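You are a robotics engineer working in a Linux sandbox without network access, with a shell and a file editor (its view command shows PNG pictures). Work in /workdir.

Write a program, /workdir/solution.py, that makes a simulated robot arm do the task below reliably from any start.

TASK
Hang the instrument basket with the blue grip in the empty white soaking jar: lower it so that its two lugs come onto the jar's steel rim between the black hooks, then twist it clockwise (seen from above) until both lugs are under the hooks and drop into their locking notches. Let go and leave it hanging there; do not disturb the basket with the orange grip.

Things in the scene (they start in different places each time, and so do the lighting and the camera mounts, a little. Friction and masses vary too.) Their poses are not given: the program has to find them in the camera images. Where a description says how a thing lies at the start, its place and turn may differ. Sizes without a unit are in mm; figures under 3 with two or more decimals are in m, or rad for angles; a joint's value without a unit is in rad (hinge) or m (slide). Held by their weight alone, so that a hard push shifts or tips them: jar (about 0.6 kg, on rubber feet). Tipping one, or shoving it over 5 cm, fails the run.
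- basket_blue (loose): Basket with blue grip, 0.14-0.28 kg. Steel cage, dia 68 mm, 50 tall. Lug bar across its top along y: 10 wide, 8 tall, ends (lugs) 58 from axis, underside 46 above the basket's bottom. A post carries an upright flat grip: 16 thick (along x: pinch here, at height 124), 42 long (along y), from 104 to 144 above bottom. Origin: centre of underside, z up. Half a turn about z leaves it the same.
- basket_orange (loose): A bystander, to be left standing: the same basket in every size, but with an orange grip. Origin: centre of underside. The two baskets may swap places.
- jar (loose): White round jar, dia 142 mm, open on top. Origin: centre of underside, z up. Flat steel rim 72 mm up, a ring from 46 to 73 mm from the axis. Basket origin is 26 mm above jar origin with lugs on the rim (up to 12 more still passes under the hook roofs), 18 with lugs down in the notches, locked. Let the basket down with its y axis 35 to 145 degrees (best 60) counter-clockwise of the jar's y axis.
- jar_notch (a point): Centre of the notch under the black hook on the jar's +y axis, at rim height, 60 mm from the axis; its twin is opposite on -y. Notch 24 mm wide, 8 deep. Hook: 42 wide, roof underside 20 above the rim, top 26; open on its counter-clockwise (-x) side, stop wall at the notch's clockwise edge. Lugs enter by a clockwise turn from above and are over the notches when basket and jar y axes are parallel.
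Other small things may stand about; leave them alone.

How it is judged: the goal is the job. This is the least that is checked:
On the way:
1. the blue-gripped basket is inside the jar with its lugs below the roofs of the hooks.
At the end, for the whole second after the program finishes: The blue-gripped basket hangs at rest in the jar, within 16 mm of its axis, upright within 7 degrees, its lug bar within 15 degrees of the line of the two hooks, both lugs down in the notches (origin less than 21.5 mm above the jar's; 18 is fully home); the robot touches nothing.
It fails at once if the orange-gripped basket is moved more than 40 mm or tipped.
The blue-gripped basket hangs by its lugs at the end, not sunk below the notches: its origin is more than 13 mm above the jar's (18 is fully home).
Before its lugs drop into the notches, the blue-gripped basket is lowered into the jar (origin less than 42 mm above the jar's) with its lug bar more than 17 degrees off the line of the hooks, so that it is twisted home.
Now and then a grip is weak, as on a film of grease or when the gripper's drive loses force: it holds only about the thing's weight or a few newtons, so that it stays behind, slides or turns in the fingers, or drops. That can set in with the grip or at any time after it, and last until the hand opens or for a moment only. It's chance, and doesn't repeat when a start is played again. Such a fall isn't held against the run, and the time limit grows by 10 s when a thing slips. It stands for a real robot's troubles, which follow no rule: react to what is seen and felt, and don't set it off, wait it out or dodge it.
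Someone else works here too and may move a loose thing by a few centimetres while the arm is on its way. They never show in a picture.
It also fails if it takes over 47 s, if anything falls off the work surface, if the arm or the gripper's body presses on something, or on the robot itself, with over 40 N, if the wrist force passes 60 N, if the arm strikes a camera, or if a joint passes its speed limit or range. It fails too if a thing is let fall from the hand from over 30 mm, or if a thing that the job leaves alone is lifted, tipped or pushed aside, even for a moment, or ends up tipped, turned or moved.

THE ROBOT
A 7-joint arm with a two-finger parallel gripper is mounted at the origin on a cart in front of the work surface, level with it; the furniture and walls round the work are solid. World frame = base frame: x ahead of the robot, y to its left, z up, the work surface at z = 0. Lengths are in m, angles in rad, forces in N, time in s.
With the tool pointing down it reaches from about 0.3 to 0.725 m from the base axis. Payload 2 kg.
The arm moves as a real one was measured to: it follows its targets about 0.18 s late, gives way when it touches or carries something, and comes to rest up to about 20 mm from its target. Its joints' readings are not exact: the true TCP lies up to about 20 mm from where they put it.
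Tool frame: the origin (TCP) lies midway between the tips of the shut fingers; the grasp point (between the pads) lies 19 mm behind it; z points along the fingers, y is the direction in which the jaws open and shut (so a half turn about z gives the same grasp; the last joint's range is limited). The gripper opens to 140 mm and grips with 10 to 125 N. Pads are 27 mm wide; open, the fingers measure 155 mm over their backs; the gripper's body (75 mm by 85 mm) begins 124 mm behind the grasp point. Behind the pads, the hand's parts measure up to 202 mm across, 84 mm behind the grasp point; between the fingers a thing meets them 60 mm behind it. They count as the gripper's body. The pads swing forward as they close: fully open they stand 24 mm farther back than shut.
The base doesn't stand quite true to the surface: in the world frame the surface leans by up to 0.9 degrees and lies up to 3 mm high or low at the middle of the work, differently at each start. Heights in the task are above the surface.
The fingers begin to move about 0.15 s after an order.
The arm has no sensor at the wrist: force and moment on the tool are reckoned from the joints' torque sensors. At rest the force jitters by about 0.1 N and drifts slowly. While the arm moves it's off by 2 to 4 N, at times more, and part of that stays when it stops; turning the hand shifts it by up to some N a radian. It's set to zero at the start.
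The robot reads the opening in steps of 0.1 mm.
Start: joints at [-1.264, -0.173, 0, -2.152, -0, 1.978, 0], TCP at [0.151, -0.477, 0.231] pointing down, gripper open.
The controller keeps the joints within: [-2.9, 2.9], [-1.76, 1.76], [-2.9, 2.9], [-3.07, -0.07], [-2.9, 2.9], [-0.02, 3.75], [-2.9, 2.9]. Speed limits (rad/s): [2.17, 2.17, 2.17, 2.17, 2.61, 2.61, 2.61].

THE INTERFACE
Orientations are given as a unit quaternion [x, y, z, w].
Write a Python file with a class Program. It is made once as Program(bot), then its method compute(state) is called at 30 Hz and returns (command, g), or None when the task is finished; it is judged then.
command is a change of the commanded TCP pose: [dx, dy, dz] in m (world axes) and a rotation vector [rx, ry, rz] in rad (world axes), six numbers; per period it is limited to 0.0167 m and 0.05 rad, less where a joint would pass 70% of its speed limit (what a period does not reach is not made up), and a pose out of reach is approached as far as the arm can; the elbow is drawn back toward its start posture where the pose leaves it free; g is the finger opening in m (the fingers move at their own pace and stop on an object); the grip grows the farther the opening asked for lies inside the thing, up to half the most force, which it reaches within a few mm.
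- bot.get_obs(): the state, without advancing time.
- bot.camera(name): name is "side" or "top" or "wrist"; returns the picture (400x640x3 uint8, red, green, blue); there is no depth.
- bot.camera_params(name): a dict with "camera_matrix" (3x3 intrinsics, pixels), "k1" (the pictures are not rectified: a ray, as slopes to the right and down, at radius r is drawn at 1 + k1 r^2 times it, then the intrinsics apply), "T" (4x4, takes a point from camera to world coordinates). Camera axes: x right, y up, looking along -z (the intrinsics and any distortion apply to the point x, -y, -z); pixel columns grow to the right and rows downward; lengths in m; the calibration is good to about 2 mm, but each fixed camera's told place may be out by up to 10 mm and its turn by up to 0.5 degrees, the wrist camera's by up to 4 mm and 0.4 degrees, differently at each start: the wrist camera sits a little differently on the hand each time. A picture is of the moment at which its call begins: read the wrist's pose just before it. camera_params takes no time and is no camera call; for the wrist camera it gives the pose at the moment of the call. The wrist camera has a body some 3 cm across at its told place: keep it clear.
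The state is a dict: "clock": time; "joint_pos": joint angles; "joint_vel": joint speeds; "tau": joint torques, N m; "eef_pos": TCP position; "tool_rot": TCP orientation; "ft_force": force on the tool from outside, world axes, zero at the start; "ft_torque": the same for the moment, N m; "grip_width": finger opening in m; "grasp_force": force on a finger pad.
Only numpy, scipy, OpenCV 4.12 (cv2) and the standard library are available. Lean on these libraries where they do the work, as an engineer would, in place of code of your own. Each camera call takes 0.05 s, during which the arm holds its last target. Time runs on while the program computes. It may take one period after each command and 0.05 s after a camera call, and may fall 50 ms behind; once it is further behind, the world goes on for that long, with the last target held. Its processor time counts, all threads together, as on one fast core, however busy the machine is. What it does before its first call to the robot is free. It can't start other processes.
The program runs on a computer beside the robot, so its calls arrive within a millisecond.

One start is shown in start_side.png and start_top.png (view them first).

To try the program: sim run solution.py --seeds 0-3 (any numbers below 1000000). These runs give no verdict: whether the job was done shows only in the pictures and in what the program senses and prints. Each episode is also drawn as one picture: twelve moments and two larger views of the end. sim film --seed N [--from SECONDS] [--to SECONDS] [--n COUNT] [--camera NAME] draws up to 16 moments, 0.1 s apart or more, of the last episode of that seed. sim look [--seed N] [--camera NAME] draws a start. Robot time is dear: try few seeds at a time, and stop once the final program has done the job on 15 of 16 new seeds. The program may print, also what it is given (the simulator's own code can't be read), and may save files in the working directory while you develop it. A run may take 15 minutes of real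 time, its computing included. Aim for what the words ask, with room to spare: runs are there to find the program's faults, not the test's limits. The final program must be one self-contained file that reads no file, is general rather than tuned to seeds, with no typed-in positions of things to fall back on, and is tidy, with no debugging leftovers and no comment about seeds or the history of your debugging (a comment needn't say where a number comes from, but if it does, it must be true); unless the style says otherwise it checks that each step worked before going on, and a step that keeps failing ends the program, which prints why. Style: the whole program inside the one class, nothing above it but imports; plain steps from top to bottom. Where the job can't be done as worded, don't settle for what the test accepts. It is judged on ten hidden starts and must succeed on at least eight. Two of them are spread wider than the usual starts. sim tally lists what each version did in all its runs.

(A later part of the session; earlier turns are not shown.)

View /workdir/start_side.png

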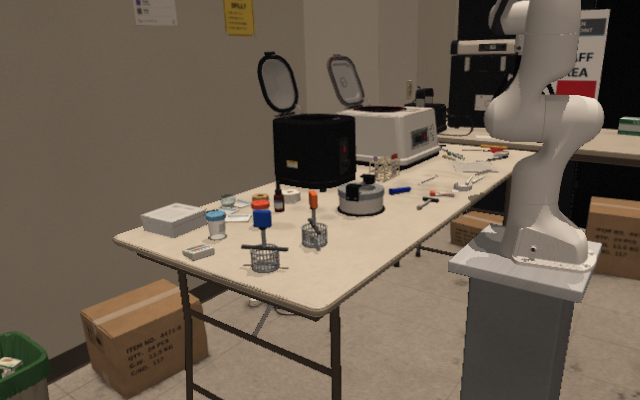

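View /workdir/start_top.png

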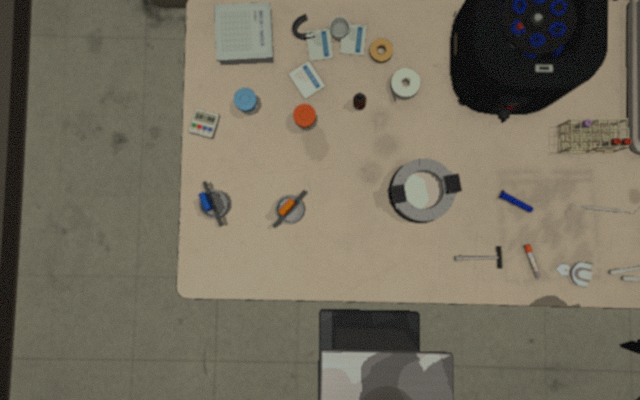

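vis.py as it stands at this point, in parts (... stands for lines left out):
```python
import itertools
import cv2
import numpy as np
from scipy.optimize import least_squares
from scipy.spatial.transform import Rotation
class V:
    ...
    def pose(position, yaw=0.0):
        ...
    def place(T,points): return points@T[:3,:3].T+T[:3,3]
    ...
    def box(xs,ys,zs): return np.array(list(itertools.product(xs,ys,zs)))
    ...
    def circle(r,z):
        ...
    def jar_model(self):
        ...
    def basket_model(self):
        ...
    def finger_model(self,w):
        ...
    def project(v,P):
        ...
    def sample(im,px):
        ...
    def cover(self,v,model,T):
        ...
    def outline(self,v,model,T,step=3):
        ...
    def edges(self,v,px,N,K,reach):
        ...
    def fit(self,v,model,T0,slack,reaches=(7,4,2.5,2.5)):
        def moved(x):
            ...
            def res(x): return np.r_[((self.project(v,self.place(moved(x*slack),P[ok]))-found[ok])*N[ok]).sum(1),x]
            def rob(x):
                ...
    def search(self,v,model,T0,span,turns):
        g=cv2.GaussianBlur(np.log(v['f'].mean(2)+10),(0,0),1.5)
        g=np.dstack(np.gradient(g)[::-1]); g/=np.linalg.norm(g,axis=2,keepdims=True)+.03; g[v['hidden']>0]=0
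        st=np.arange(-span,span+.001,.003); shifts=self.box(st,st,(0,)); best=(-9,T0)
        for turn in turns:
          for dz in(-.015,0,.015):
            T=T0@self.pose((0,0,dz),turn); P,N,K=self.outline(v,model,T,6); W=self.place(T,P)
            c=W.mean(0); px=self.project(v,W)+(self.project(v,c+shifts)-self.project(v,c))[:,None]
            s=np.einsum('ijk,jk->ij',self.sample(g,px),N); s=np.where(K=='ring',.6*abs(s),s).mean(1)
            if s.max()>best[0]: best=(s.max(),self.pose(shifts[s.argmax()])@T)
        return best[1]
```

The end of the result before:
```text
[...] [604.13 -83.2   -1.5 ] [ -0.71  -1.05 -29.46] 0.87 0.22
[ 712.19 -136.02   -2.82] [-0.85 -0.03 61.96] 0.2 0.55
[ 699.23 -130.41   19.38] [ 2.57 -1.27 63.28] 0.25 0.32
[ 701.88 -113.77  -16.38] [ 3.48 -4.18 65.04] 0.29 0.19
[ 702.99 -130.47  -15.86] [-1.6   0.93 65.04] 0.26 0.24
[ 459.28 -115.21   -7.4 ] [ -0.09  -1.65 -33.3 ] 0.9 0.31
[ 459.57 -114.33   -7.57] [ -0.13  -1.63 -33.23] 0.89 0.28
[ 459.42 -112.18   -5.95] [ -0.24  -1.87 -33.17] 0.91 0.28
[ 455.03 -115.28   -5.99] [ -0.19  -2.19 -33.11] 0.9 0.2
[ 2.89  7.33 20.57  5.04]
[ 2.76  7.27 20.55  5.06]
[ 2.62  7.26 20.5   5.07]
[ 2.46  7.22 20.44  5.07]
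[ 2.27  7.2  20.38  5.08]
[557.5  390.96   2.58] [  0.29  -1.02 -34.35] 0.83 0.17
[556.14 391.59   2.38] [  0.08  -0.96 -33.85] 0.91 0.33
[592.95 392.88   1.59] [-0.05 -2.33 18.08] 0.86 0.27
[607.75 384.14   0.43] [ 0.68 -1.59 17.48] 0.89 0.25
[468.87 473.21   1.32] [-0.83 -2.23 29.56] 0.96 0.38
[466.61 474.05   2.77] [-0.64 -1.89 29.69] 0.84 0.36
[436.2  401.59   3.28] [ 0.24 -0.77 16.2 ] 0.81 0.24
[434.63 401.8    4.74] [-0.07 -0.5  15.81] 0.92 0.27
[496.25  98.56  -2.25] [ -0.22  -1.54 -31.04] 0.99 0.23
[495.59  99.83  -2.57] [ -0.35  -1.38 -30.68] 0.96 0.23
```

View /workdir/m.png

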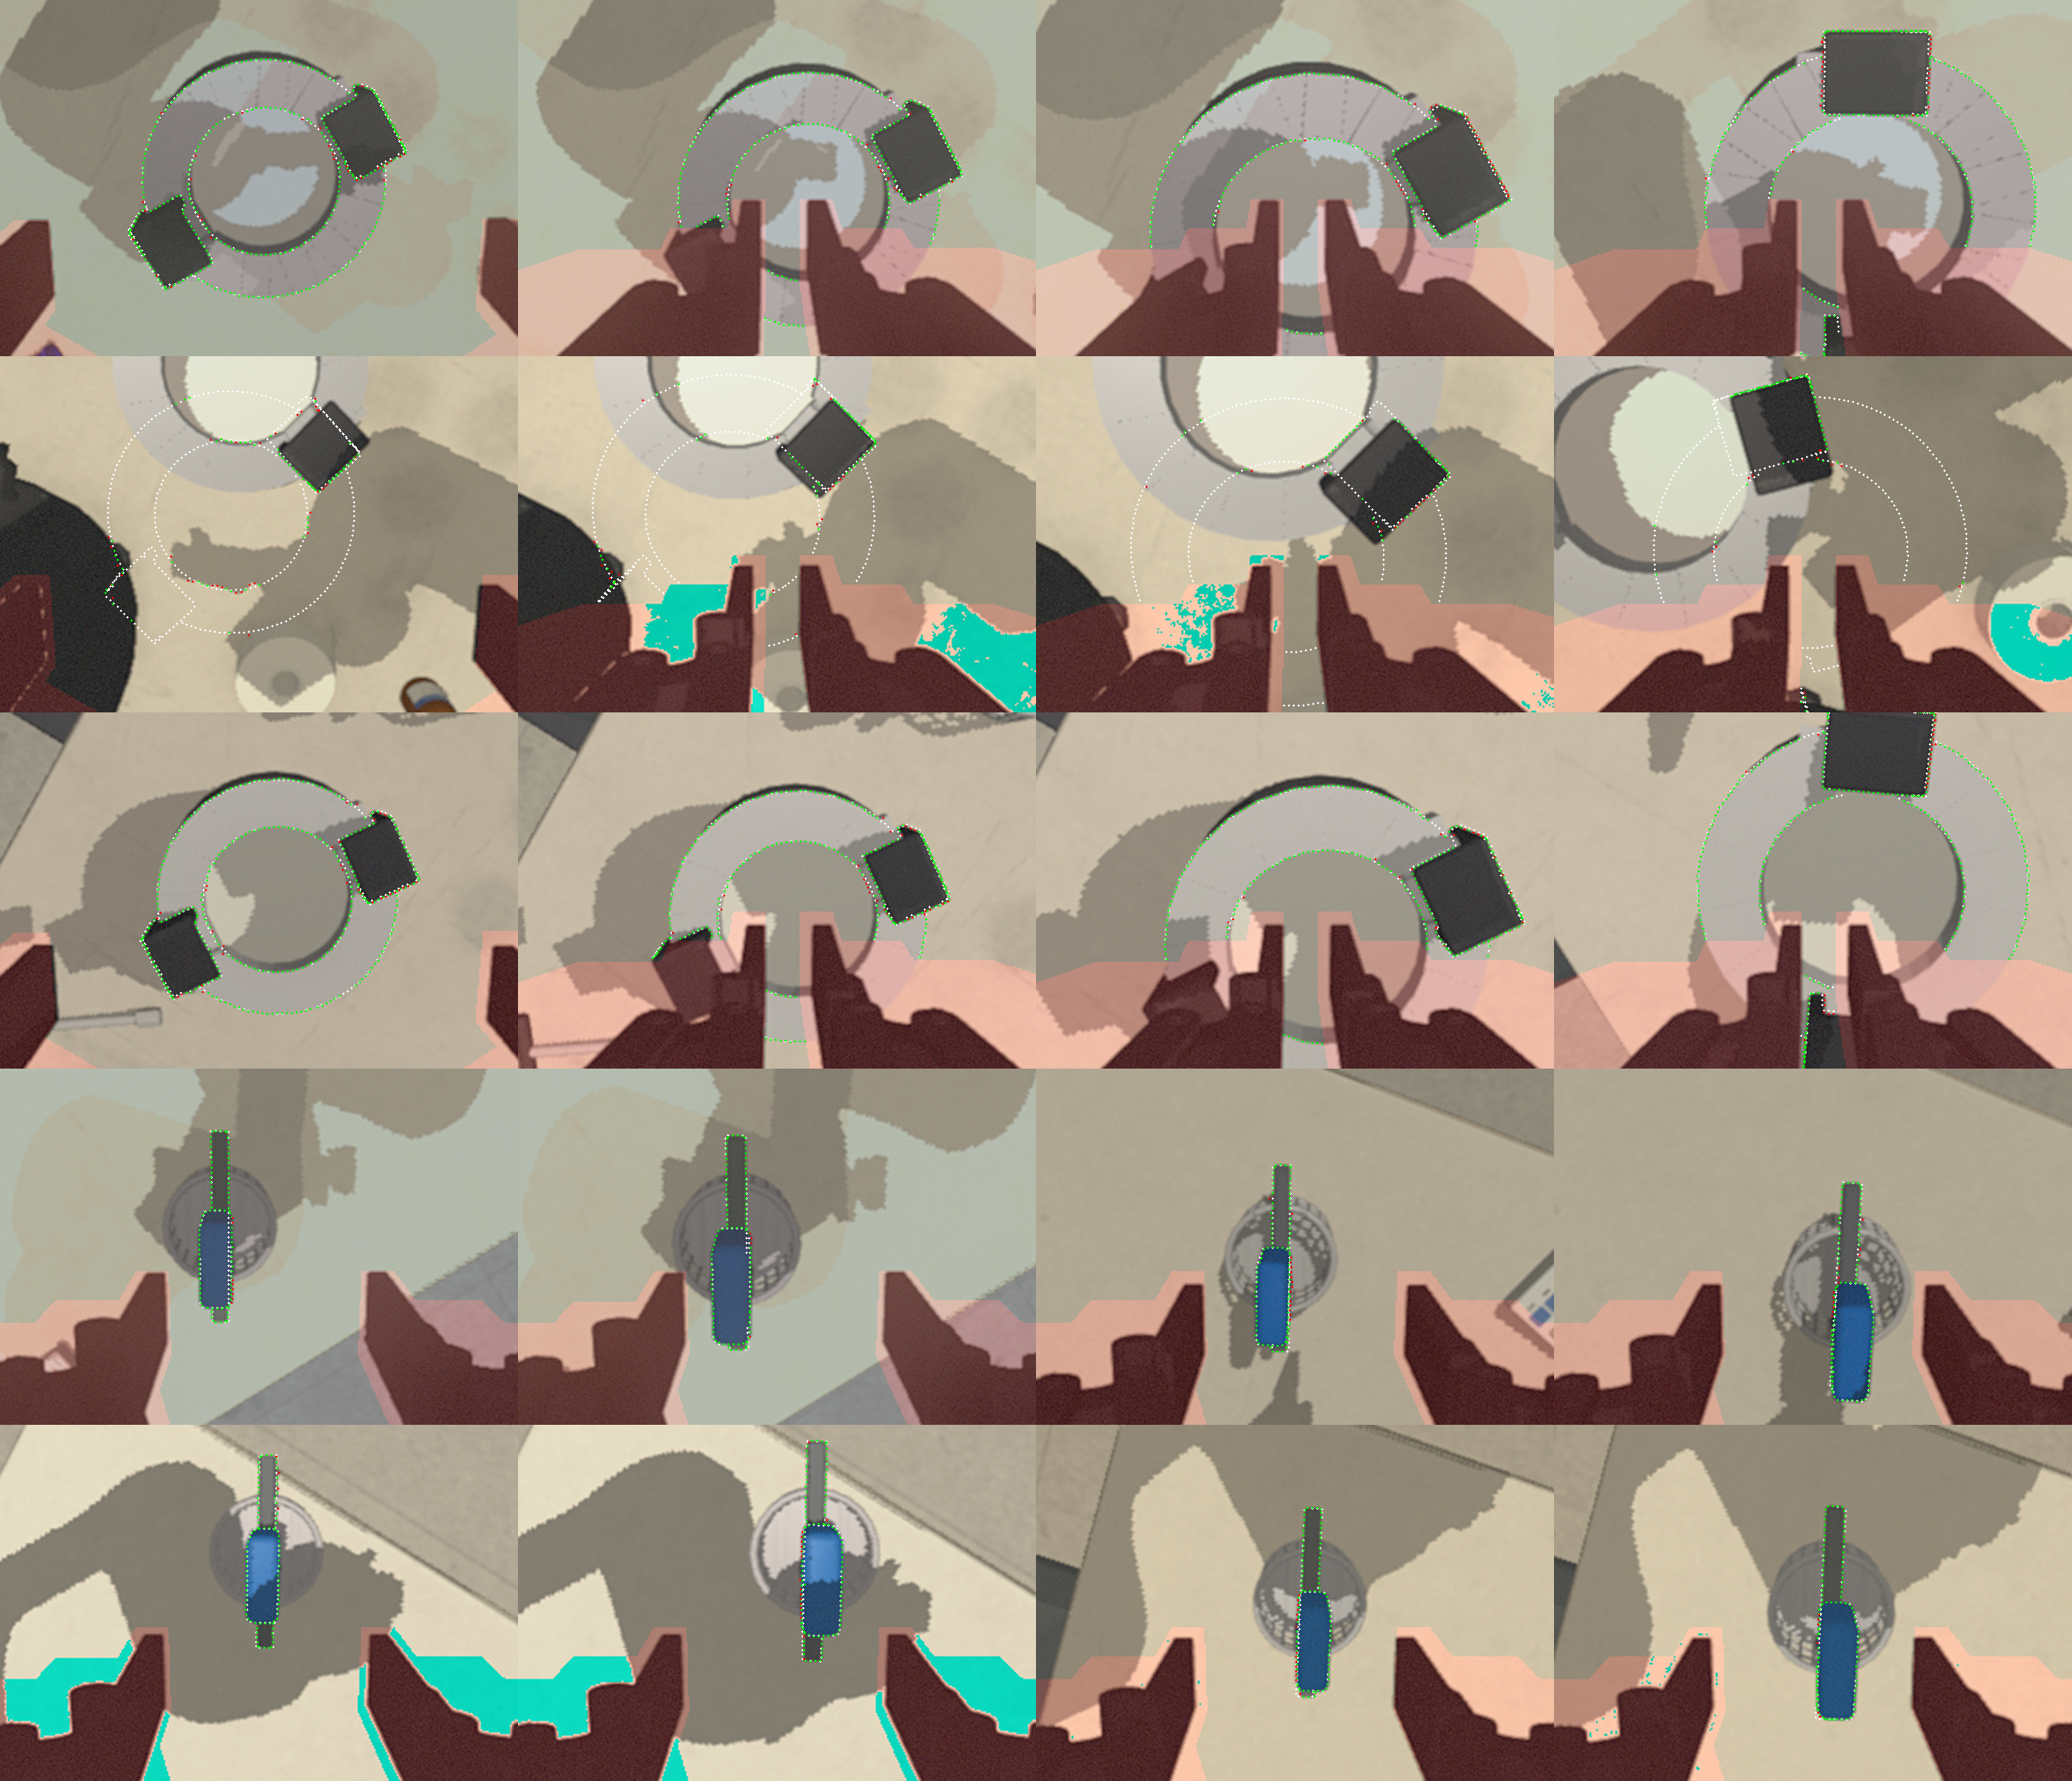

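```bash
cd /workdir; cat > solution.py <<'E'
import itertools

import cv2
import numpy as np
from scipy.interpolate import interp1d
from scipy.optimize import least_squares
from scipy.spatial.transform import Rotation


class Program:
    """Hangs the blue-gripped basket in the soaking jar and twists it into the notches.

    The top camera gives rough places. The wrist camera then measures each thing relative to
    the hand, by fitting its outline to the picture, so that the arm's own errors drop out.

    Poses are 4x4 matrices. A heading is the direction of a pose's y axis, seen from above. The
    hand's frame lies at the TCP and has the axes of a held basket: z up, jaws along x.
    Steps are generators that yield one command a period and raise Setback when a check fails.
    """

    class Setback(Exception):
        """A step did not work."""

    ATTEMPTS = 4
    HAND_TO_TOOL = np.array([[0.0, 1, 0], [1, 0, 0], [0, 0, -1]])
    ARM_LAG = 0.19
    EASY_REACH = (0.42, 0.70)
    OPENING = 0.09

    # Heights of the TCP above the basket's origin.
    VIEW_HEIGHT = 0.22
    READY_HEIGHT = 0.165
    GRASP_HEIGHT = 0.104

    # Heights of the basket's origin above the surface, or the jar's origin.
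    OVER_BASKETS = 0.17
    OVER_CLUTTER = 0.135
    CAGE_ENTERING = 0.085
    ON_RIM = 0.026
    IN_NOTCHES = 0.018

    ENTRY_TURN = np.radians(70)

    def __init__(self, bot):
        cv2.setNumThreads(1)
        self.bot = bot
        self.basket_shape = self.make_basket_shape()
        self.jar_shape = self.make_jar_shape()
        self.state = bot.get_obs()
        self.aim = self.coordinates(self.hand())
        self.past_aims = [(self.state["clock"], self.aim)]
        self.trim = np.zeros(6)
        self.sent = self.hand()
        self.touching = False
        self.opening = self.state["grip_width"]
        self.mount_error = np.zeros(3)
        self.basket = self.jar = self.bystander = None
        self.held = None  # the basket's pose in the hand's frame, while it is gripped
        self.steps = self.run()

    def compute(self, state):
        self.state = state
        try:
            return next(self.steps), self.opening
        except StopIteration:
            return None
        except self.Setback as reason:
            print(f"Stopped: {reason}.")
            return None

    # ---------------------------------------------------------------- the job

    def run(self):
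        self.calibrate_wrist_camera()
        self.survey()
        for attempt in range(1, self.ATTEMPTS + 1):
            try:
                yield from self.reach_basket()
                yield from self.grip()
                yield from self.carry_to_jar()
                yield from self.lower_onto_rim()
                yield from self.twist_into_notches()
                yield from self.let_go()
                self.check_locked()
                print("Done: the basket hangs in the notches.")
                return
            except self.Setback as reason:
                print(f"Attempt {attempt}: {reason}.")
                yield from self.recover()
        raise self.Setback(f"the basket is not locked after {self.ATTEMPTS} attempts")

    def calibrate_wrist_camera(self):
        """Finds how far the camera sits from its told place, from where it sees the pads."""
        view = self.look("wrist")
        view["hidden"][:] = 0
        fingers = self.finger_shape(self.state["grip_width"])
        seen, match = self.fit(view, fingers, view["hand"], [0.003, 0.003, 0.0005] + [1e-4] * 3,
                               reaches=(12, 7, 4, 2.5))
        if match > 0.4:
            self.mount_error = self.relative(view["hand"], seen)[:3, 3].clip(-0.005, 0.005)

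    def survey(self):
        view = self.look("top")
        self.jar = self.find_jar(view)
        self.basket = self.find_basket(view, "blue")
        self.bystander = self.find_basket(view, "orange")

    def reach_basket(self):
        """Brings the open fingers round the grip, following the basket if it is moved."""
        self.opening = self.OPENING
        self.basket = self.facing_out(self.basket)
        yield from self.move([self.within_reach(self.above(self.basket, self.VIEW_HEIGHT))], 0.42)
        yield from self.wait(0.25)
        self.measure_basket()
        for _ in range(6):
            yield from self.move([self.above(self.basket, self.READY_HEIGHT)], 0.15)
            yield from self.settle(0.004)
            if self.measure_basket() > 0.007:
                continue
            arrived = yield from self.move([self.above(self.basket, self.GRASP_HEIGHT)], 0.1,
                                           max_force=10,
                                           stop_if=lambda: self.measure_basket() > 0.008)
            if arrived:
                yield from self.move([self.above(self.basket, self.GRASP_HEIGHT)], 0.05)
                yield from self.settle(0.002)
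                if self.measure_basket() < 0.004:
                    return
            yield from self.rise_to(self.basket[2, 3] + self.READY_HEIGHT)
            self.measure_basket()
        raise self.Setback("could not get the fingers round the grip")

    def grip(self):
        self.opening = 0.0
        yield from self.wait(0.7)
        if not 0.012 < self.state["grip_width"] < 0.02:
            raise self.Setback("the fingers did not close on the grip")
        self.held = self.relative(self.hand(), self.basket)
        self.measure_held(self.look("wrist"))
        self.first_held = self.held

    def carry_to_jar(self):
        self.jar = self.facing_out(self.jar, self.ENTRY_TURN / 2)
        route = self.plan_route()
        lift = [self.above(self.basket, 0.06), route[0]]
        for path, speed in ((lift, 0.18), (route[1:], 0.28)):
            if not (yield from self.move_basket(path, speed, stop_if=self.slipped)):
                raise self.Setback("the basket slipped on the way")
        yield from self.wait(0.25)

    def lower_onto_rim(self):
        self.measure_jar(search=True)
        for height in (self.OVER_CLUTTER - 0.02, self.CAGE_ENTERING, self.ON_RIM + 0.014):
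            for _ in range(4):
                goal = self.above(self.jar, height, self.ENTRY_TURN)
                if not (yield from self.move_basket([goal], 0.09, max_force=10)):
                    raise self.Setback("the basket met something above the rim")
                yield from self.settle(0.004)
                if self.measure_jar() < 0.005:
                    break
            else:
                raise self.Setback("the jar does not stay in one place")
        yield from self.touch_down(0.035)
        self.measure_jar()
        if abs(self.seating()[1] - self.ON_RIM) > 0.011:
            raise self.Setback("the lugs did not come onto the rim")

    def twist_into_notches(self):
        rim_level = self.hand()[2, 3]
        for turn in (np.radians(30), 0.0, 0.0):
            goal = self.above(self.jar, self.ON_RIM, turn) @ np.linalg.inv(self.held)
            goal[2, 3] = self.aim[2]
            if not (yield from self.move([goal], 0.04, max_force=15)):
                raise self.Setback("the twist is blocked")
            if turn == 0:
                yield from self.settle(0.002)
            self.measure_jar()
        yield from self.touch_down(0.028)
        if rim_level - self.hand()[2, 3] < 0.005:
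            raise self.Setback("the lugs did not drop into the notches")

    def let_go(self):
        if self.held is not None:
            self.basket = self.hand() @ self.held
        self.held = None
        self.opening = self.OPENING
        yield from self.wait(0.6)
        self.touching = False
        yield from self.rise_to(self.basket[2, 3] + self.READY_HEIGHT + 0.02)
        yield from self.wait(0.25)

    def check_locked(self):
        self.measure_basket()
        self.measure_jar()
        off_axis, height, turn = self.seating()
        if off_axis > 0.013 or abs(turn) > np.radians(9) or height > self.ON_RIM + 0.004:
            raise self.Setback("the basket does not hang in the notches")

    def recover(self):
        yield from self.wait(1.0)
        self.look("wrist")
        raise self.Setback("no recovery")

    # ---------------------------------------------------------------- planning

    def plan_route(self):
        """Basket poses along a curve to above the jar that keeps away from the bystander."""
        start, end = self.basket[:2, 3], self.jar[:2, 3]
        share = np.linspace(0, 1, 25)[:, None]
        offsets = np.linspace(-0.4, 0.4, 41)
        bends = (start + end) / 2 + self.grid(offsets, offsets)[:, None]
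        curves = (1 - share) ** 2 * start + 2 * share * (1 - share) * bends + share ** 2 * end
        length = np.linalg.norm(np.diff(curves, axis=1), axis=2).sum(1)
        gap = np.linalg.norm(curves - self.bystander[:2, 3], axis=2).min(1)
        radius = np.linalg.norm(curves, axis=2)
        strain = np.abs(radius - radius.clip(*self.EASY_REACH)).max(1)
        best = np.argmin(length - 5 * np.minimum(gap, 0.13) + 8 * strain)
        height = self.OVER_CLUTTER if gap[best] > 0.11 else self.OVER_BASKETS
        headings = np.linspace(self.heading(self.basket),
                               self.heading(self.jar) + self.ENTRY_TURN, len(share))
        return [self.within_reach(self.upright([*point, self.basket[2, 3] + height], heading))
                for point, heading in zip(curves[best], headings)]

    def within_reach(self, pose):
        pose = pose.copy()
        pose[:2, 3] *= min(1, (self.EASY_REACH[1] + 0.01) / np.linalg.norm(pose[:2, 3]))
        return pose

    def facing_out(self, pose, turn=0.0):
        """Of a pose and its half turn, the one that keeps the last joint nearer mid-range."""
        outward = self.above(pose, 0, turn)[:2, 1] @ pose[:2, 3] > 0
        return pose if outward else self.above(pose, 0, np.pi)

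    # ---------------------------------------------------------------- moving

    def command(self):
        """One period's command: the aim, plus a trim that integrates the arm's error away."""
        now = self.state["clock"]
        self.past_aims = self.past_aims[-15:] + [(now, self.aim)]
        times, aims = zip(*self.past_aims)
        due = np.array([np.interp(now - self.ARM_LAG, times, a) for a in np.transpose(aims)])
        if np.linalg.norm((self.aim - due)[:3]) < 0.02:
            gain = np.array([0.09, 0.09, 0.09, 0.08, 0.03, 0.03])
            if abs(self.aim[3] - due[3]) > 0.03:
                gain[3] = 0
            if self.touching:
                gain[[2, 4, 5]] = 0
            self.trim += gain * (due - self.coordinates(self.hand()))
            self.trim[:3] = self.trim[:3].clip(-0.04, 0.04)
        target = self.from_coordinates(self.aim + self.trim)
        shift = target[:3, 3] - self.sent[:3, 3]
        turn = Rotation.from_matrix(target[:3, :3] @ self.sent[:3, :3].T).as_rotvec()
        self.sent = target
        return np.r_[shift, turn]

    def move(self, poses, speed, max_force=25, stop_if=None):
        """Takes the hand through the poses. Returns False if force or stop_if ended it early."""
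        path = np.array([self.aim] + [self.coordinates(pose) for pose in poses])
        legs = np.diff(path, axis=0)
        times = np.maximum(np.linalg.norm(legs[:, :3], axis=1) / speed,
                           np.linalg.norm(legs[:, 3:], axis=1) / 1.2)
        times = np.r_[0, np.cumsum(times + 1e-6)]
        along = interp1d(times / times[-1], path, axis=0)
        periods = int(30 * times[-1] * np.pi / 2) + 2
        force = self.state["ft_force"]
        for period in range(1, periods + 1):
            self.aim = along((1 - np.cos(np.pi * period / periods)) / 2)
            yield self.command()
            if np.linalg.norm(self.state["ft_force"] - force) > max_force:
                self.aim = self.coordinates(self.hand())
                return False
            if stop_if and period % 6 == 0 and stop_if():
                return False
        return True

    def move_basket(self, poses, speed, **guards):
        return (yield from self.move([pose @ np.linalg.inv(self.held) for pose in poses],
                                     speed, **guards))

    def rise_to(self, height):
        goal = self.from_coordinates(self.aim)
        goal[2, 3] = max(goal[2, 3], height)
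        yield from self.move([goal], 0.18)

    def touch_down(self, depth):
        """Lowers the hand slowly until the basket is felt to rest, then stops pressing."""
        self.touching = True
        forces = []
        for _ in range(int(depth / 0.0006)):
            self.aim = self.aim - [0, 0, 0.0006, 0, 0, 0]
            yield self.command()
            forces.append(self.state["ft_force"][2])
            if np.mean(forces[-2:]) - np.median(forces[:12]) > 6:
                self.aim = np.r_[self.aim[:2], self.hand()[2, 3] - 0.001, self.aim[3:]]
                return
        raise self.Setback("nothing was felt under the basket")

    def settle(self, tolerance):
        yield from self.wait(0.15)
        for _ in range(30):
            error = self.aim - self.coordinates(self.hand())
            if np.linalg.norm(error[:2]) < tolerance and abs(error[3]) < 8 * tolerance:
                return
            yield self.command()

    def wait(self, seconds):
        for _ in range(round(30 * seconds)):
            yield self.command()

    # ---------------------------------------------------------------- measuring

    def look(self, camera):
        """A picture with its calibration and a mask of what the fingers hide."""
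        self.state = self.bot.get_obs()
        view = dict(self.bot.camera_params(camera), hand=self.hand())
        view["image"] = self.bot.camera(camera)
        view["colour"] = view["image"].astype(np.float32)
        view["hidden"] = np.zeros(view["image"].shape[:2], np.uint8)
        if camera == "wrist":
            view["T"] = np.array(view["T"])
            view["T"][:3, 3] -= view["hand"][:3, :3] @ self.mount_error
            self.hide(view, self.finger_shape(self.state["grip_width"]), view["hand"])
        return view

    def measure_basket(self):
        """Updates the standing basket's pose; returns how far it shifted."""
        view = self.look("wrist")
        before = self.basket
        pose, match = self.fit(view, self.basket_shape, before, [0.01, 0.01, 0.002, 0.005, 0.005, 0.1])
        if match < 0.7:
            pose = self.find_basket(view, "blue", before[2, 3])
            if pose[:3, 1] @ before[:3, 1] < 0:
                pose = self.above(pose, 0, np.pi)
        self.basket = pose
        return np.linalg.norm((self.above(pose, 0.124) - self.above(before, 0.124))[:2, 3])

    def measure_held(self, view):
        """Updates the basket's pose in the hand; returns whether it is still there."""
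        pose, match = self.fit(view, self.basket_shape, view["hand"] @ self.held,
                               [0.002, 0.004, 0.003, 0.02, 0.01, 0.03])
        if match > 0.4:
            self.held = self.relative(view["hand"], pose)
        return self.state["grip_width"] > 0.01

    def slipped(self):
        return not self.measure_held(self.look("wrist"))

    def measure_jar(self, search=False):
        """Updates the jar's pose; returns how far it shifted."""
        view = self.look("wrist")
        if self.held is not None:
            if not self.measure_held(view):
                raise self.Setback("the basket slipped at the jar")
            self.basket = view["hand"] @ self.held
        cage = [("cover", np.r_[self.circle(0.035, 0), self.circle(0.035, 0.05)])]
        self.hide(view, self.basket_shape + cage, self.basket)
        before = self.jar
        pose, match = self.fit(view, self.jar_shape, before, [0.005, 0.005, 0.002, 0.003, 0.003, 0.05])
        if search or match < 0.6:
            pose = self.search(view, self.jar_shape, before, 0.066, np.radians(range(-18, 19, 6)))
            pose, match = self.fit(view, self.jar_shape, pose, [0.02] * 3 + [0.01, 0.01, 0.1])
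        if match < 0.45:
            raise self.Setback("the jar is not seen under the hand")
        self.jar = pose
        return np.linalg.norm((self.above(pose, 0.072) - self.above(before, 0.072))[:2, 3])

    def seating(self):
        """The basket's distance from the jar's axis, height in the jar and turn from the hooks."""
        pose = self.relative(self.jar, self.basket)
        return np.linalg.norm(pose[:2, 3]), pose[2, 3], np.arctan(pose[1, 0] / pose[0, 0])

    def find_basket(self, view, colour, level=0.0):
        """Tries each patch of the grip's colour as a basket standing at the given level."""
        hues = {"blue": (100, 125), "orange": (4, 22)}[colour]
        hsv = cv2.cvtColor(view["image"], cv2.COLOR_RGB2HSV)
        mask = cv2.inRange(hsv, (hues[0], 85 if colour == "blue" else 130, 35), (hues[1], 255, 255))
        _, _, stats, centres = cv2.connectedComponentsWithStats(mask)
        shape = [(colour if kind == "blue" else kind, part) for kind, part in self.basket_shape]
        scale = view["camera_matrix"][0, 0] / (view["T"][2, 3] - level - 0.124)
        best, best_score = None, 0.5
        for area, centre in zip(stats[1:, cv2.CC_STAT_AREA], centres[1:]):
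            if not 0.0003 < area / scale ** 2 < 0.0025:
                continue
            point = self.unproject(view, centre, level + 0.124)
            pose = self.search(view, shape, self.upright([*point, level], 0), 0.003,
                               np.radians(range(0, 180, 6)))
            pose, match = self.fit(view, shape, pose, [0.02, 0.02, 0.008, 0.01, 0.01, 0.1],
                                   reaches=(7, 4, 2.5, 2.5) if scale > 700 else (2.5, 2))
            if match > best_score:
                best, best_score = pose, match
        if best is None:
            raise self.Setback(f"no upright basket with a {colour} grip is seen")
        return best

    def find_jar(self, view):
        """Looks for two dark hooks on a light ring, then judges the best places by outline."""
        cell = 0.003
        xs, ys = np.arange(0.15, 0.92, cell), np.arange(-0.75, 0.75, cell)
        plane = np.stack(np.meshgrid(xs, ys, 0.09, indexing="ij"), -1)[:, :, 0]
        light = cv2.blur(self.sample(self.lightness(view), self.project(view, plane)), (5, 5))

        def around(radius, angle):
            steps = np.rint(radius / cell * np.array([np.cos(angle), np.sin(angle)]))
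            return np.roll(light, -steps.astype(int), (0, 1))

        headings = np.radians(range(0, 180, 6))
        bright = [(0.06, np.radians(a)) for a in (40, 65, 90, 115, 140)] + [(0.02, 0)]
        scores = np.array([
            np.min([around(s * r, heading + a) for r, a in bright for s in (1, -1)], axis=0)
            - np.maximum(around(0.065, heading), around(-0.065, heading))
            for heading in headings])
        score = scores.max(0) * (np.abs(np.linalg.norm(plane[..., :2], axis=2) - 0.53) < 0.25)
        fits = []
        for _ in range(5):
            i, j = np.unravel_index(score.argmax(), score.shape)
            score[np.linalg.norm(plane - plane[i, j], axis=2) < 0.03] = 0
            pose = self.upright([xs[i], ys[j], 0], headings[scores[:, i, j].argmax()])
            fits.append(self.fit(view, self.jar_shape, pose, [0.02, 0.02, 0.001, 0.003, 0.003, 0.1],
                                 reaches=(4, 2.5, 2)))
        pose, match = max(fits, key=lambda fit: fit[1])
        if match < 0.45:
            raise self.Setback("the jar is not seen")
        return pose

    # ---------------------------------------------------------------- outline matching

    def search(self, view, shape, guess, span, turns):
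        """The shift within the span, and the turn, that lay the outline best along edges."""
        if "slope" not in view:
            light = cv2.GaussianBlur(self.lightness(view), (0, 0), 1.2)
            dx, dy = (cv2.Sobel(light, -1, *order, scale=1 / 8) for order in ((1, 0), (0, 1)))
            weight = (view["hidden"] == 0) / (cv2.magnitude(dx, dy) + 0.03)
            view["slope"] = cv2.merge([dx * weight, dy * weight])
        steps = np.arange(-span, span + 0.001, 0.003)
        shifts = self.grid(steps, steps, [0])
        best, best_score = guess, -np.inf
        for turn in turns:
            pose = self.above(guess, 0, turn)
            points, normals, kinds = self.outline(view, shape, pose, 5)
            points = self.place(pose, points)
            middle = points.mean(0)
            slides = self.project(view, middle + shifts) - self.project(view, middle)
            slopes = self.sample(view["slope"], self.project(view, points) + slides[:, None])
            across = np.einsum("ijk,jk->ij", slopes, normals)
            scores = np.where(kinds == "ring", 0.6 * np.abs(across), across).mean(1)
            if scores.max() > best_score:
                pose[:3, 3] += shifts[scores.argmax()]
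                best, best_score = pose, scores.max()
        return best

    def fit(self, view, shape, guess, slack, reaches=(7, 4, 2.5, 2.5)):
        """Draws the outline onto nearby edges; returns the pose and the share that matches.

        slack is how far the guess is trusted along and about its own axes; reaches is how many
        pixels away an edge is sought in each round.
        """
        def moved(change):
            step = np.eye(4)
            step[:3, 3] = (change * slack)[:3]
            step[:3, :3] = cv2.Rodrigues((change * slack)[3:])[0]
            return guess @ step

        def misses(change):
            pixels = self.project(view, self.place(moved(change), points[used]))
            return ((pixels - edges[used]) * normals[used]).sum(1)

        def residuals(change):
            miss = misses(change)
            return np.r_[2 * miss / (1 + (4 * miss / reach) ** 2) ** 0.4, change]

        change = np.zeros(6)
        for reach in reaches:
            points, normals, kinds = self.outline(view, shape, moved(change), 2.5)
            pixels = self.project(view, self.place(moved(change), points))
            edges, distinct = self.nearest_edges(view, pixels, normals, kinds, reach)
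            visible = self.sample(view["hidden"], pixels) == 0
            used = distinct & visible & (self.sample(view["hidden"], edges) == 0)
            change = least_squares(residuals, change, method="lm", max_nfev=60, ftol=1e-3).x
        return moved(change), (np.abs(misses(change)) < 1).sum() / max(visible.sum(), 30)

    def outline(self, view, shape, pose, spacing):
        """Points on the shape's silhouette, their outward normals in the picture, their kinds."""
        points, normals, kinds = [], [], []
        for kind, corners in shape:
            pixels = self.project(view, self.place(pose, corners))
            hull = cv2.convexHull(np.float32(pixels), returnPoints=False)[:, 0]
            hull = np.r_[hull, hull[0]]
            sides = np.diff(pixels[hull], axis=0)
            lengths = np.linalg.norm(sides, axis=1)
            run = np.r_[0, lengths.cumsum()]
            stations = np.arange(0.5, run[-1], spacing)
            side = np.searchsorted(run, stations) - 1
            points.append(np.transpose([np.interp(stations, run, c) for c in corners[hull].T]))
            normals.append(sides[side, ::-1] * [1, -1] / lengths[side, None])
            kinds += [kind] * len(stations)
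        points, normals, kinds = np.vstack(points), np.vstack(normals), np.array(kinds)
        outside = self.project(view, self.place(pose, points)) + 2 * normals
        free = self.sample(self.silhouette(view, shape, pose), outside) < 128
        keep = np.isin(kinds, ["blue", "orange"]) | (free & (kinds != "cover"))
        return points[keep], normals[keep], kinds[keep]

    def nearest_edges(self, view, pixels, normals, kinds, reach):
        """The likeliest edge of its kind along each normal, and whether it is distinct."""
        steps = np.arange(-reach - 1, reach + 1.25, 0.5)
        profile = self.sample(view["colour"], pixels[:, None] + steps[:, None] * normals[:, None])
        jump, steps = profile[:, 4:] - profile[:, :-4], steps[3:-3]
        redder = jump[..., 0] - jump[..., 2]
        kinds = kinds[:, None]
        strength = np.select([kinds == "dark", kinds == "blue", kinds == "orange"],
                             [jump.mean(2), redder, -redder], np.abs(jump).max(2))
        left, middle, right = strength[:, :-2], strength[:, 1:-1], strength[:, 2:]
        contrast = middle / (profile[:, 1:-5].mean(2) + 10) * ((middle >= left) & (middle > right))
        contrast = np.where(kinds == "ring", np.minimum(2.5 * contrast, 0.4), contrast)
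        peak = np.arange(len(pixels)), (contrast * (1 - 0.5 * (steps / reach) ** 2)).argmax(1)
        fraction = 0.25 * (right - left)[peak] / np.maximum((2 * middle - left - right)[peak], 1e-6)
        offset = steps[peak[1]] + fraction.clip(-0.5, 0.5)
        return pixels + offset[:, None] * normals, contrast[peak] > 0.15

    def silhouette(self, view, shape, pose):
        mask = np.zeros_like(view["hidden"])
        for kind, corners in shape:
            if kind != "ring":
                pixels = self.project(view, self.place(pose, corners))
                cv2.fillConvexPoly(mask, cv2.convexHull(np.int32(16 * pixels)), 255, shift=4)
        return mask

    def hide(self, view, shape, pose):
        view["hidden"] |= cv2.dilate(self.silhouette(view, shape, pose), np.ones((7, 7), np.uint8))

    @staticmethod
    def lightness(view):
        return np.log(cv2.cvtColor(view["colour"], cv2.COLOR_RGB2GRAY) + 12)

    @staticmethod
    def sample(image, pixels):
        values = cv2.remap(image, np.float32(pixels).reshape(len(pixels), -1, 2), None,
                           cv2.INTER_LINEAR, borderMode=cv2.BORDER_REPLICATE)
        return values.reshape(pixels.shape[:-1] + image.shape[2:])

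    @staticmethod
    def project(view, points):
        local = (points - view["T"][:3, 3]) @ view["T"][:3, :3]
        slopes = local[..., :2] * [1, -1] / -local[..., 2:]
        slopes *= 1 + view["k1"] * (slopes ** 2).sum(-1, keepdims=True)
        return slopes * view["camera_matrix"].diagonal()[:2] + view["camera_matrix"][:2, 2]

    @staticmethod
    def unproject(view, pixel, height):
        """The x and y at which a pixel's ray passes the given height."""
        right, down = cv2.undistortPoints(np.array([[pixel]]), view["camera_matrix"],
                                          np.array([view["k1"], 0, 0, 0])).ravel()
        ray, origin = view["T"][:3, :3] @ [right, -down, -1], view["T"][:3, 3]
        return (origin + ray * (height - origin[2]) / ray[2])[:2]

    # ---------------------------------------------------------------- shapes
    # A shape is a list of convex parts, sized as they appear in pictures. A part's kind says how
    # its edge looks: "dark", "blue" or "orange" inside, any change for a "ring", none for a "cover".

    def make_basket_shape(self):
        bevel = 0.0018 * np.r_[np.eye(3), -np.eye(3)]
        core = self.grid([-0.0055, 0.0055], [-0.0187, 0.0187], [0.1058, 0.1422])
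        return [("blue", (core[:, None] + bevel).reshape(-1, 3)),
                ("dark", self.grid([-0.005, 0.005], [-0.058, 0.058], [0.046, 0.054]))]

    def make_jar_shape(self):
        roof = self.grid([-0.0217, 0.0197], [0.049, 0.082], [0.092, 0.098])
        back = self.grid([-0.0217, 0.0197], [0.076, 0.082], [0.055, 0.093])
        stop = self.grid([0.0135, 0.0197], [0.049, 0.082], [0.072, 0.093])
        hooks = [("dark", part * [s, s, 1]) for s in (1, -1) for part in (roof, back, stop)]
        return hooks + [("ring", self.circle(radius, 0.072)) for radius in (0.0466, 0.0752)]

    def finger_shape(self, opening):
        x, z = opening / 2, 0.024 * (max(opening, 0) / 0.14) ** 2.4
        pad = self.grid([x, x + 0.0075], [-0.0135, 0.0135], [z, z + 0.065])
        knuckle = self.grid([x + 0.002, x + 0.018], [-0.0135, 0.0135], [z + 0.04, z + 0.075])
        links = np.r_[self.grid([x, x + 0.04], [-0.0135, 0.0135], [z + 0.062]),
                      self.grid([0.015, 0.06 + x / 2], [-0.02, 0.02], [0.14])]
        parts = [("dark", pad), ("cover", knuckle), ("cover", links)]
        return [(kind, part * [s, 1, 1]) for s in (1, -1) for kind, part in parts]

    @staticmethod
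    def grid(*axes):
        return np.array(list(itertools.product(*axes)))

    @staticmethod
    def circle(radius, height):
        angles = np.linspace(0, 2 * np.pi, 48, endpoint=False)
        return np.c_[radius * np.cos(angles), radius * np.sin(angles), np.full(48, height)]

    # ---------------------------------------------------------------- poses

    def hand(self):
        pose = np.eye(4)
        pose[:3, :3] = Rotation.from_quat(self.state["tool_rot"]).as_matrix() @ self.HAND_TO_TOOL
        pose[:3, 3] = self.state["eef_pos"]
        return pose

    @staticmethod
    def coordinates(pose):
        """Position, heading (within half a turn of straight out from the base) and two tilts."""
        yaw, *tilts = Rotation.from_matrix(pose[:3, :3]).as_euler("zxy")
        bearing = np.arctan2(pose[1, 3], pose[0, 3])
        return np.r_[pose[:3, 3], np.unwrap([bearing, yaw + np.pi / 2])[1], tilts]

    @staticmethod
    def from_coordinates(values):
        pose = np.eye(4)
        pose[:3, :3] = Rotation.from_euler("zxy", [values[3] - np.pi / 2, *values[4:]]).as_matrix()
        pose[:3, 3] = values[:3]
        return pose

    def heading(self, pose):
        return self.coordinates(pose)[3]

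    def upright(self, position, heading):
        return self.from_coordinates([*position, heading, 0, 0])

    def above(self, pose, height, turn=0.0):
        """The pose shifted along its own z axis and turned counter-clockwise about it."""
        return pose @ self.upright([0, 0, height], turn + np.pi / 2)

    @staticmethod
    def relative(frame, pose):
        return np.linalg.inv(frame) @ pose

    @staticmethod
    def place(pose, points):
        return points @ pose[:3, :3].T + pose[:3, 3]
E
cat > wrap.txt <<'E'

import pickle,time
Base=Program
class Program(Base):
    VERB=True
    def __init__(s,bot):
        s.log=[];s.fits=[];s.txt=[];s.views=[]
        s.id=int(abs(bot.camera_params('top')['T'][0,3])*1e7)%1000000
        super().__init__(bot)
        for n in 'reach_basket grip carry_to_jar lower_onto_rim twist_into_notches let_go recover touch_down put_down stand_up'.split():
            if hasattr(s,n): setattr(s,n,s.wrapgen(n,getattr(s,n)))
    def say(s,*a): s.txt.append('%.2f '%s.state['clock']+' '.join(map(str,a)))
    def f(s,T): c=s.coordinates(T); return ' '.join('%.1f'%v for v in np.r_[c[:3]*1e3,np.degrees(c[3:])])
    def wrapgen(s,n,g):
        def w(*a,**k):
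            s.say('>',n); r=yield from g(*a,**k); s.say('<',n,s.f(s.hand())); return r
        return w
    def look(s,c):
        v=super().look(c); v['n']=len(s.views); v['t']=s.state['clock']; v['cam']=c; v['w']=s.state['grip_width']; s.views.append({k:x for k,x in v.items() if k not in('colour',)}); return v
    def fit(s,v,shape,g,*a,**k):
        p,m=super().fit(v,shape,g,*a,**k); nm='jar' if shape is s.jar_shape else shape[0][0]
        s.fits.append((v['n'],nm,p,m))
        s.say('  fit',v['n'],nm,'%.2f'%m,s.f(p),'| rel',s.f(s.relative(v['hand'],s.above(p,.124 if nm=='blue' else 0))) if v['cam']=='wrist' else '','w %.1f gf %.0f'%(s.state['grip_width']*1e3,s.state['grasp_force'])); return p,m
    def seating(s):
        r=super().seating(); s.seat='seat %.1f %.1f %.1f'%(r[0]*1e3,r[1]*1e3,np.degrees(r[2])); s.say(s.seat); return r
    def compute(s,st):
        s.log.append((st,s.aim.copy(),s.trim.copy()))
        try: r=super().compute(st)
        except Exception:
            import traceback; print(traceback.format_exc()); r=None
        if r is None or st['clock']>56.3:
            print('id',s.id,getattr(s,'seat',''),'t %.1f'%st['clock']); s.look('side'); s.look('wrist')
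            pickle.dump((s.log,s.views,s.fits),open('d/r_%d.pkl'%s.id,'wb')); open('d/r_%d.txt'%s.id,'w').write('\n'.join(s.txt)+'\n'); return None
        return r
E
cat > go.sh <<'E'
cat solution.py wrap.txt $2 > dev.py; sim run dev.py --seeds $1 | tee last.txt | grep -v 'drawn\|printed' | sed 's/(forces smoothed.*limit)//'
awk '/^seed [0-9]+:/{s=$2+0} /^ +id /{system("mv d/r_"$2".pkl d/s"s".pkl; mv d/r_"$2".txt d/s"s".txt")}' last.txt
E
cat > t3.py <<'E'
import pickle,cv2,numpy as np,time,glob
from solution import Program
o=pickle.load(open('d/p_31705.pkl','rb'))
class B:
    def get_obs(s): return o['st']
    def camera_params(s,n): return o['top'][0]
    def camera(s,n): return s.im
class P(Program):
    def fit(s,v,sh,*a,**k):
        p,m=super().fit(v,sh,*a,**k); print(sh[0][0][0],'%.2f'%m,end=' '); return p,m
b=B();p=P(b);out=[]
for i in range(1,13):
    b.im=cv2.imread(f'pics/look_{i}.png')[...,::-1].copy();t=time.time()
    try:p.survey()
    except p.Setback as e: print(e)
    print('%.2fs'%(time.time()-t)); v=p.look('top'); im=cv2.resize(b.im[80:290,160:500,::-1],None,fx=2,fy=2)
    for T,sh,c in((p.jar,p.jar_shape,(0,255,0)),(p.basket,p.basket_shape,(255,255,0)),(p.bystander,p.basket_shape,(0,0,255))):
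        for q in p.project(v,p.place(T,p.outline(v,sh,T,2)[0])): cv2.circle(im,tuple(np.int32((q-[160,80]+.5)*2)),1,c,-1)
    out.append(im)
cv2.imwrite('m.png',np.vstack([np.hstack(out[i*3:i*3+3]) for i in range(4)]))
E
python3 t3.py
```

View /workdir/m.png

```text
d 0.09 d 0.80 d 0.17 d 0.15 d 0.15 b 0.42 b 0.44 b 0.29 b 0.30 b 0.39 b 0.52 b 0.35 b 0.73 b 0.22 o 0.14 o 0.14 o 0.34 o 0.77 0.42s
d 0.09 d 0.11 d 0.75 d 0.07 d 0.11 b 0.40 b 0.33 b 0.44 b 0.36 b 0.50 b 0.44 b 0.32 b 0.11 b 0.22 b 0.74 o 0.18 o 0.18 o 0.07 o 0.31 o 0.78 0.44s
d 0.90 d 0.08 d 0.14 d 0.12 d 0.07 b 0.40 b 0.36 b 0.31 b 0.52 b 0.31 b 0.47 b 0.54 b 0.45 b 0.44 b 0.42 b 0.91 b 0.29 o 0.09 o 0.87 0.44s
d 0.12 d 0.17 d 0.60 d 0.11 d 0.24 b 0.27 b 0.33 b 0.35 b 0.41 b 0.37 b 0.46 b 0.34 b 0.39 b 0.46 b 0.87 b 0.28 o 0.12 o 0.84 0.43s
d 0.74 d 0.16 d 0.14 d 0.30 d 0.21 b 0.37 b 0.38 b 0.51 b 0.31 b 0.28 b 0.52 b 0.46 b 0.51 b 0.49 b 0.43 b 0.79 b 0.28 o 0.12 o 0.88 0.42s
d 0.20 d 0.58 d 0.16 d 0.16 d 0.06 b 0.28 b 0.37 b 0.45 b 0.35 b 0.54 b 0.44 b 0.50 b 0.17 b 0.22 b 0.72 o 0.07 o 0.77 0.36s
d 0.10 d 0.61 d 0.13 d 0.12 d 0.15 b 0.36 b 0.42 b 0.31 b 0.38 b 0.31 b 0.31 b 0.46 b 0.43 b 0.41 b 0.21 b 0.93 o 0.11 o 0.30 o 0.80 0.45s
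d 0.11 d 0.72 d 0.18 d 0.12 d 0.21 b 0.37 b 0.34 b 0.36 b 0.46 b 0.25 b 0.42 b 0.37 b 0.43 b 0.65 b 0.27 b 0.77 o 0.14 o 0.38 o 0.86 0.44s
d 0.14 d 0.61 d 0.18 d 0.20 d 0.18 b 0.41 b 0.40 b 0.25 b 0.30 b 0.49 b 0.53 b 0.35 b 0.27 b 0.79 o 0.25 o 0.11 o 0.23 o 0.91 0.43s
d 0.14 d 0.86 d 0.18 d 0.22 d 0.12 b 0.41 b 0.41 b 0.35 b 0.51 b 0.29 b 0.44 b 0.42 b 0.19 b 0.41 b 0.96 o 0.24 o 0.20 o 0.26 o 0.77 0.40s
d 0.79 d 0.09 d 0.17 d 0.13 d 0.15 b 0.39 b 0.45 b 0.32 b 0.46 b 0.27 b 0.43 b 0.48 b 0.44 b 0.42 b 0.21 b 0.86 b 0.29 o 0.16 o 0.31 o 0.77 0.43s
d 0.13 d 0.86 d 0.15 d 0.07 d 0.15 b 0.35 b 0.32 b 0.27 b 0.44 b 0.34 b 0.05 b 0.77 b 0.21 o 0.09 o 0.19 o 0.98 0.36s
```

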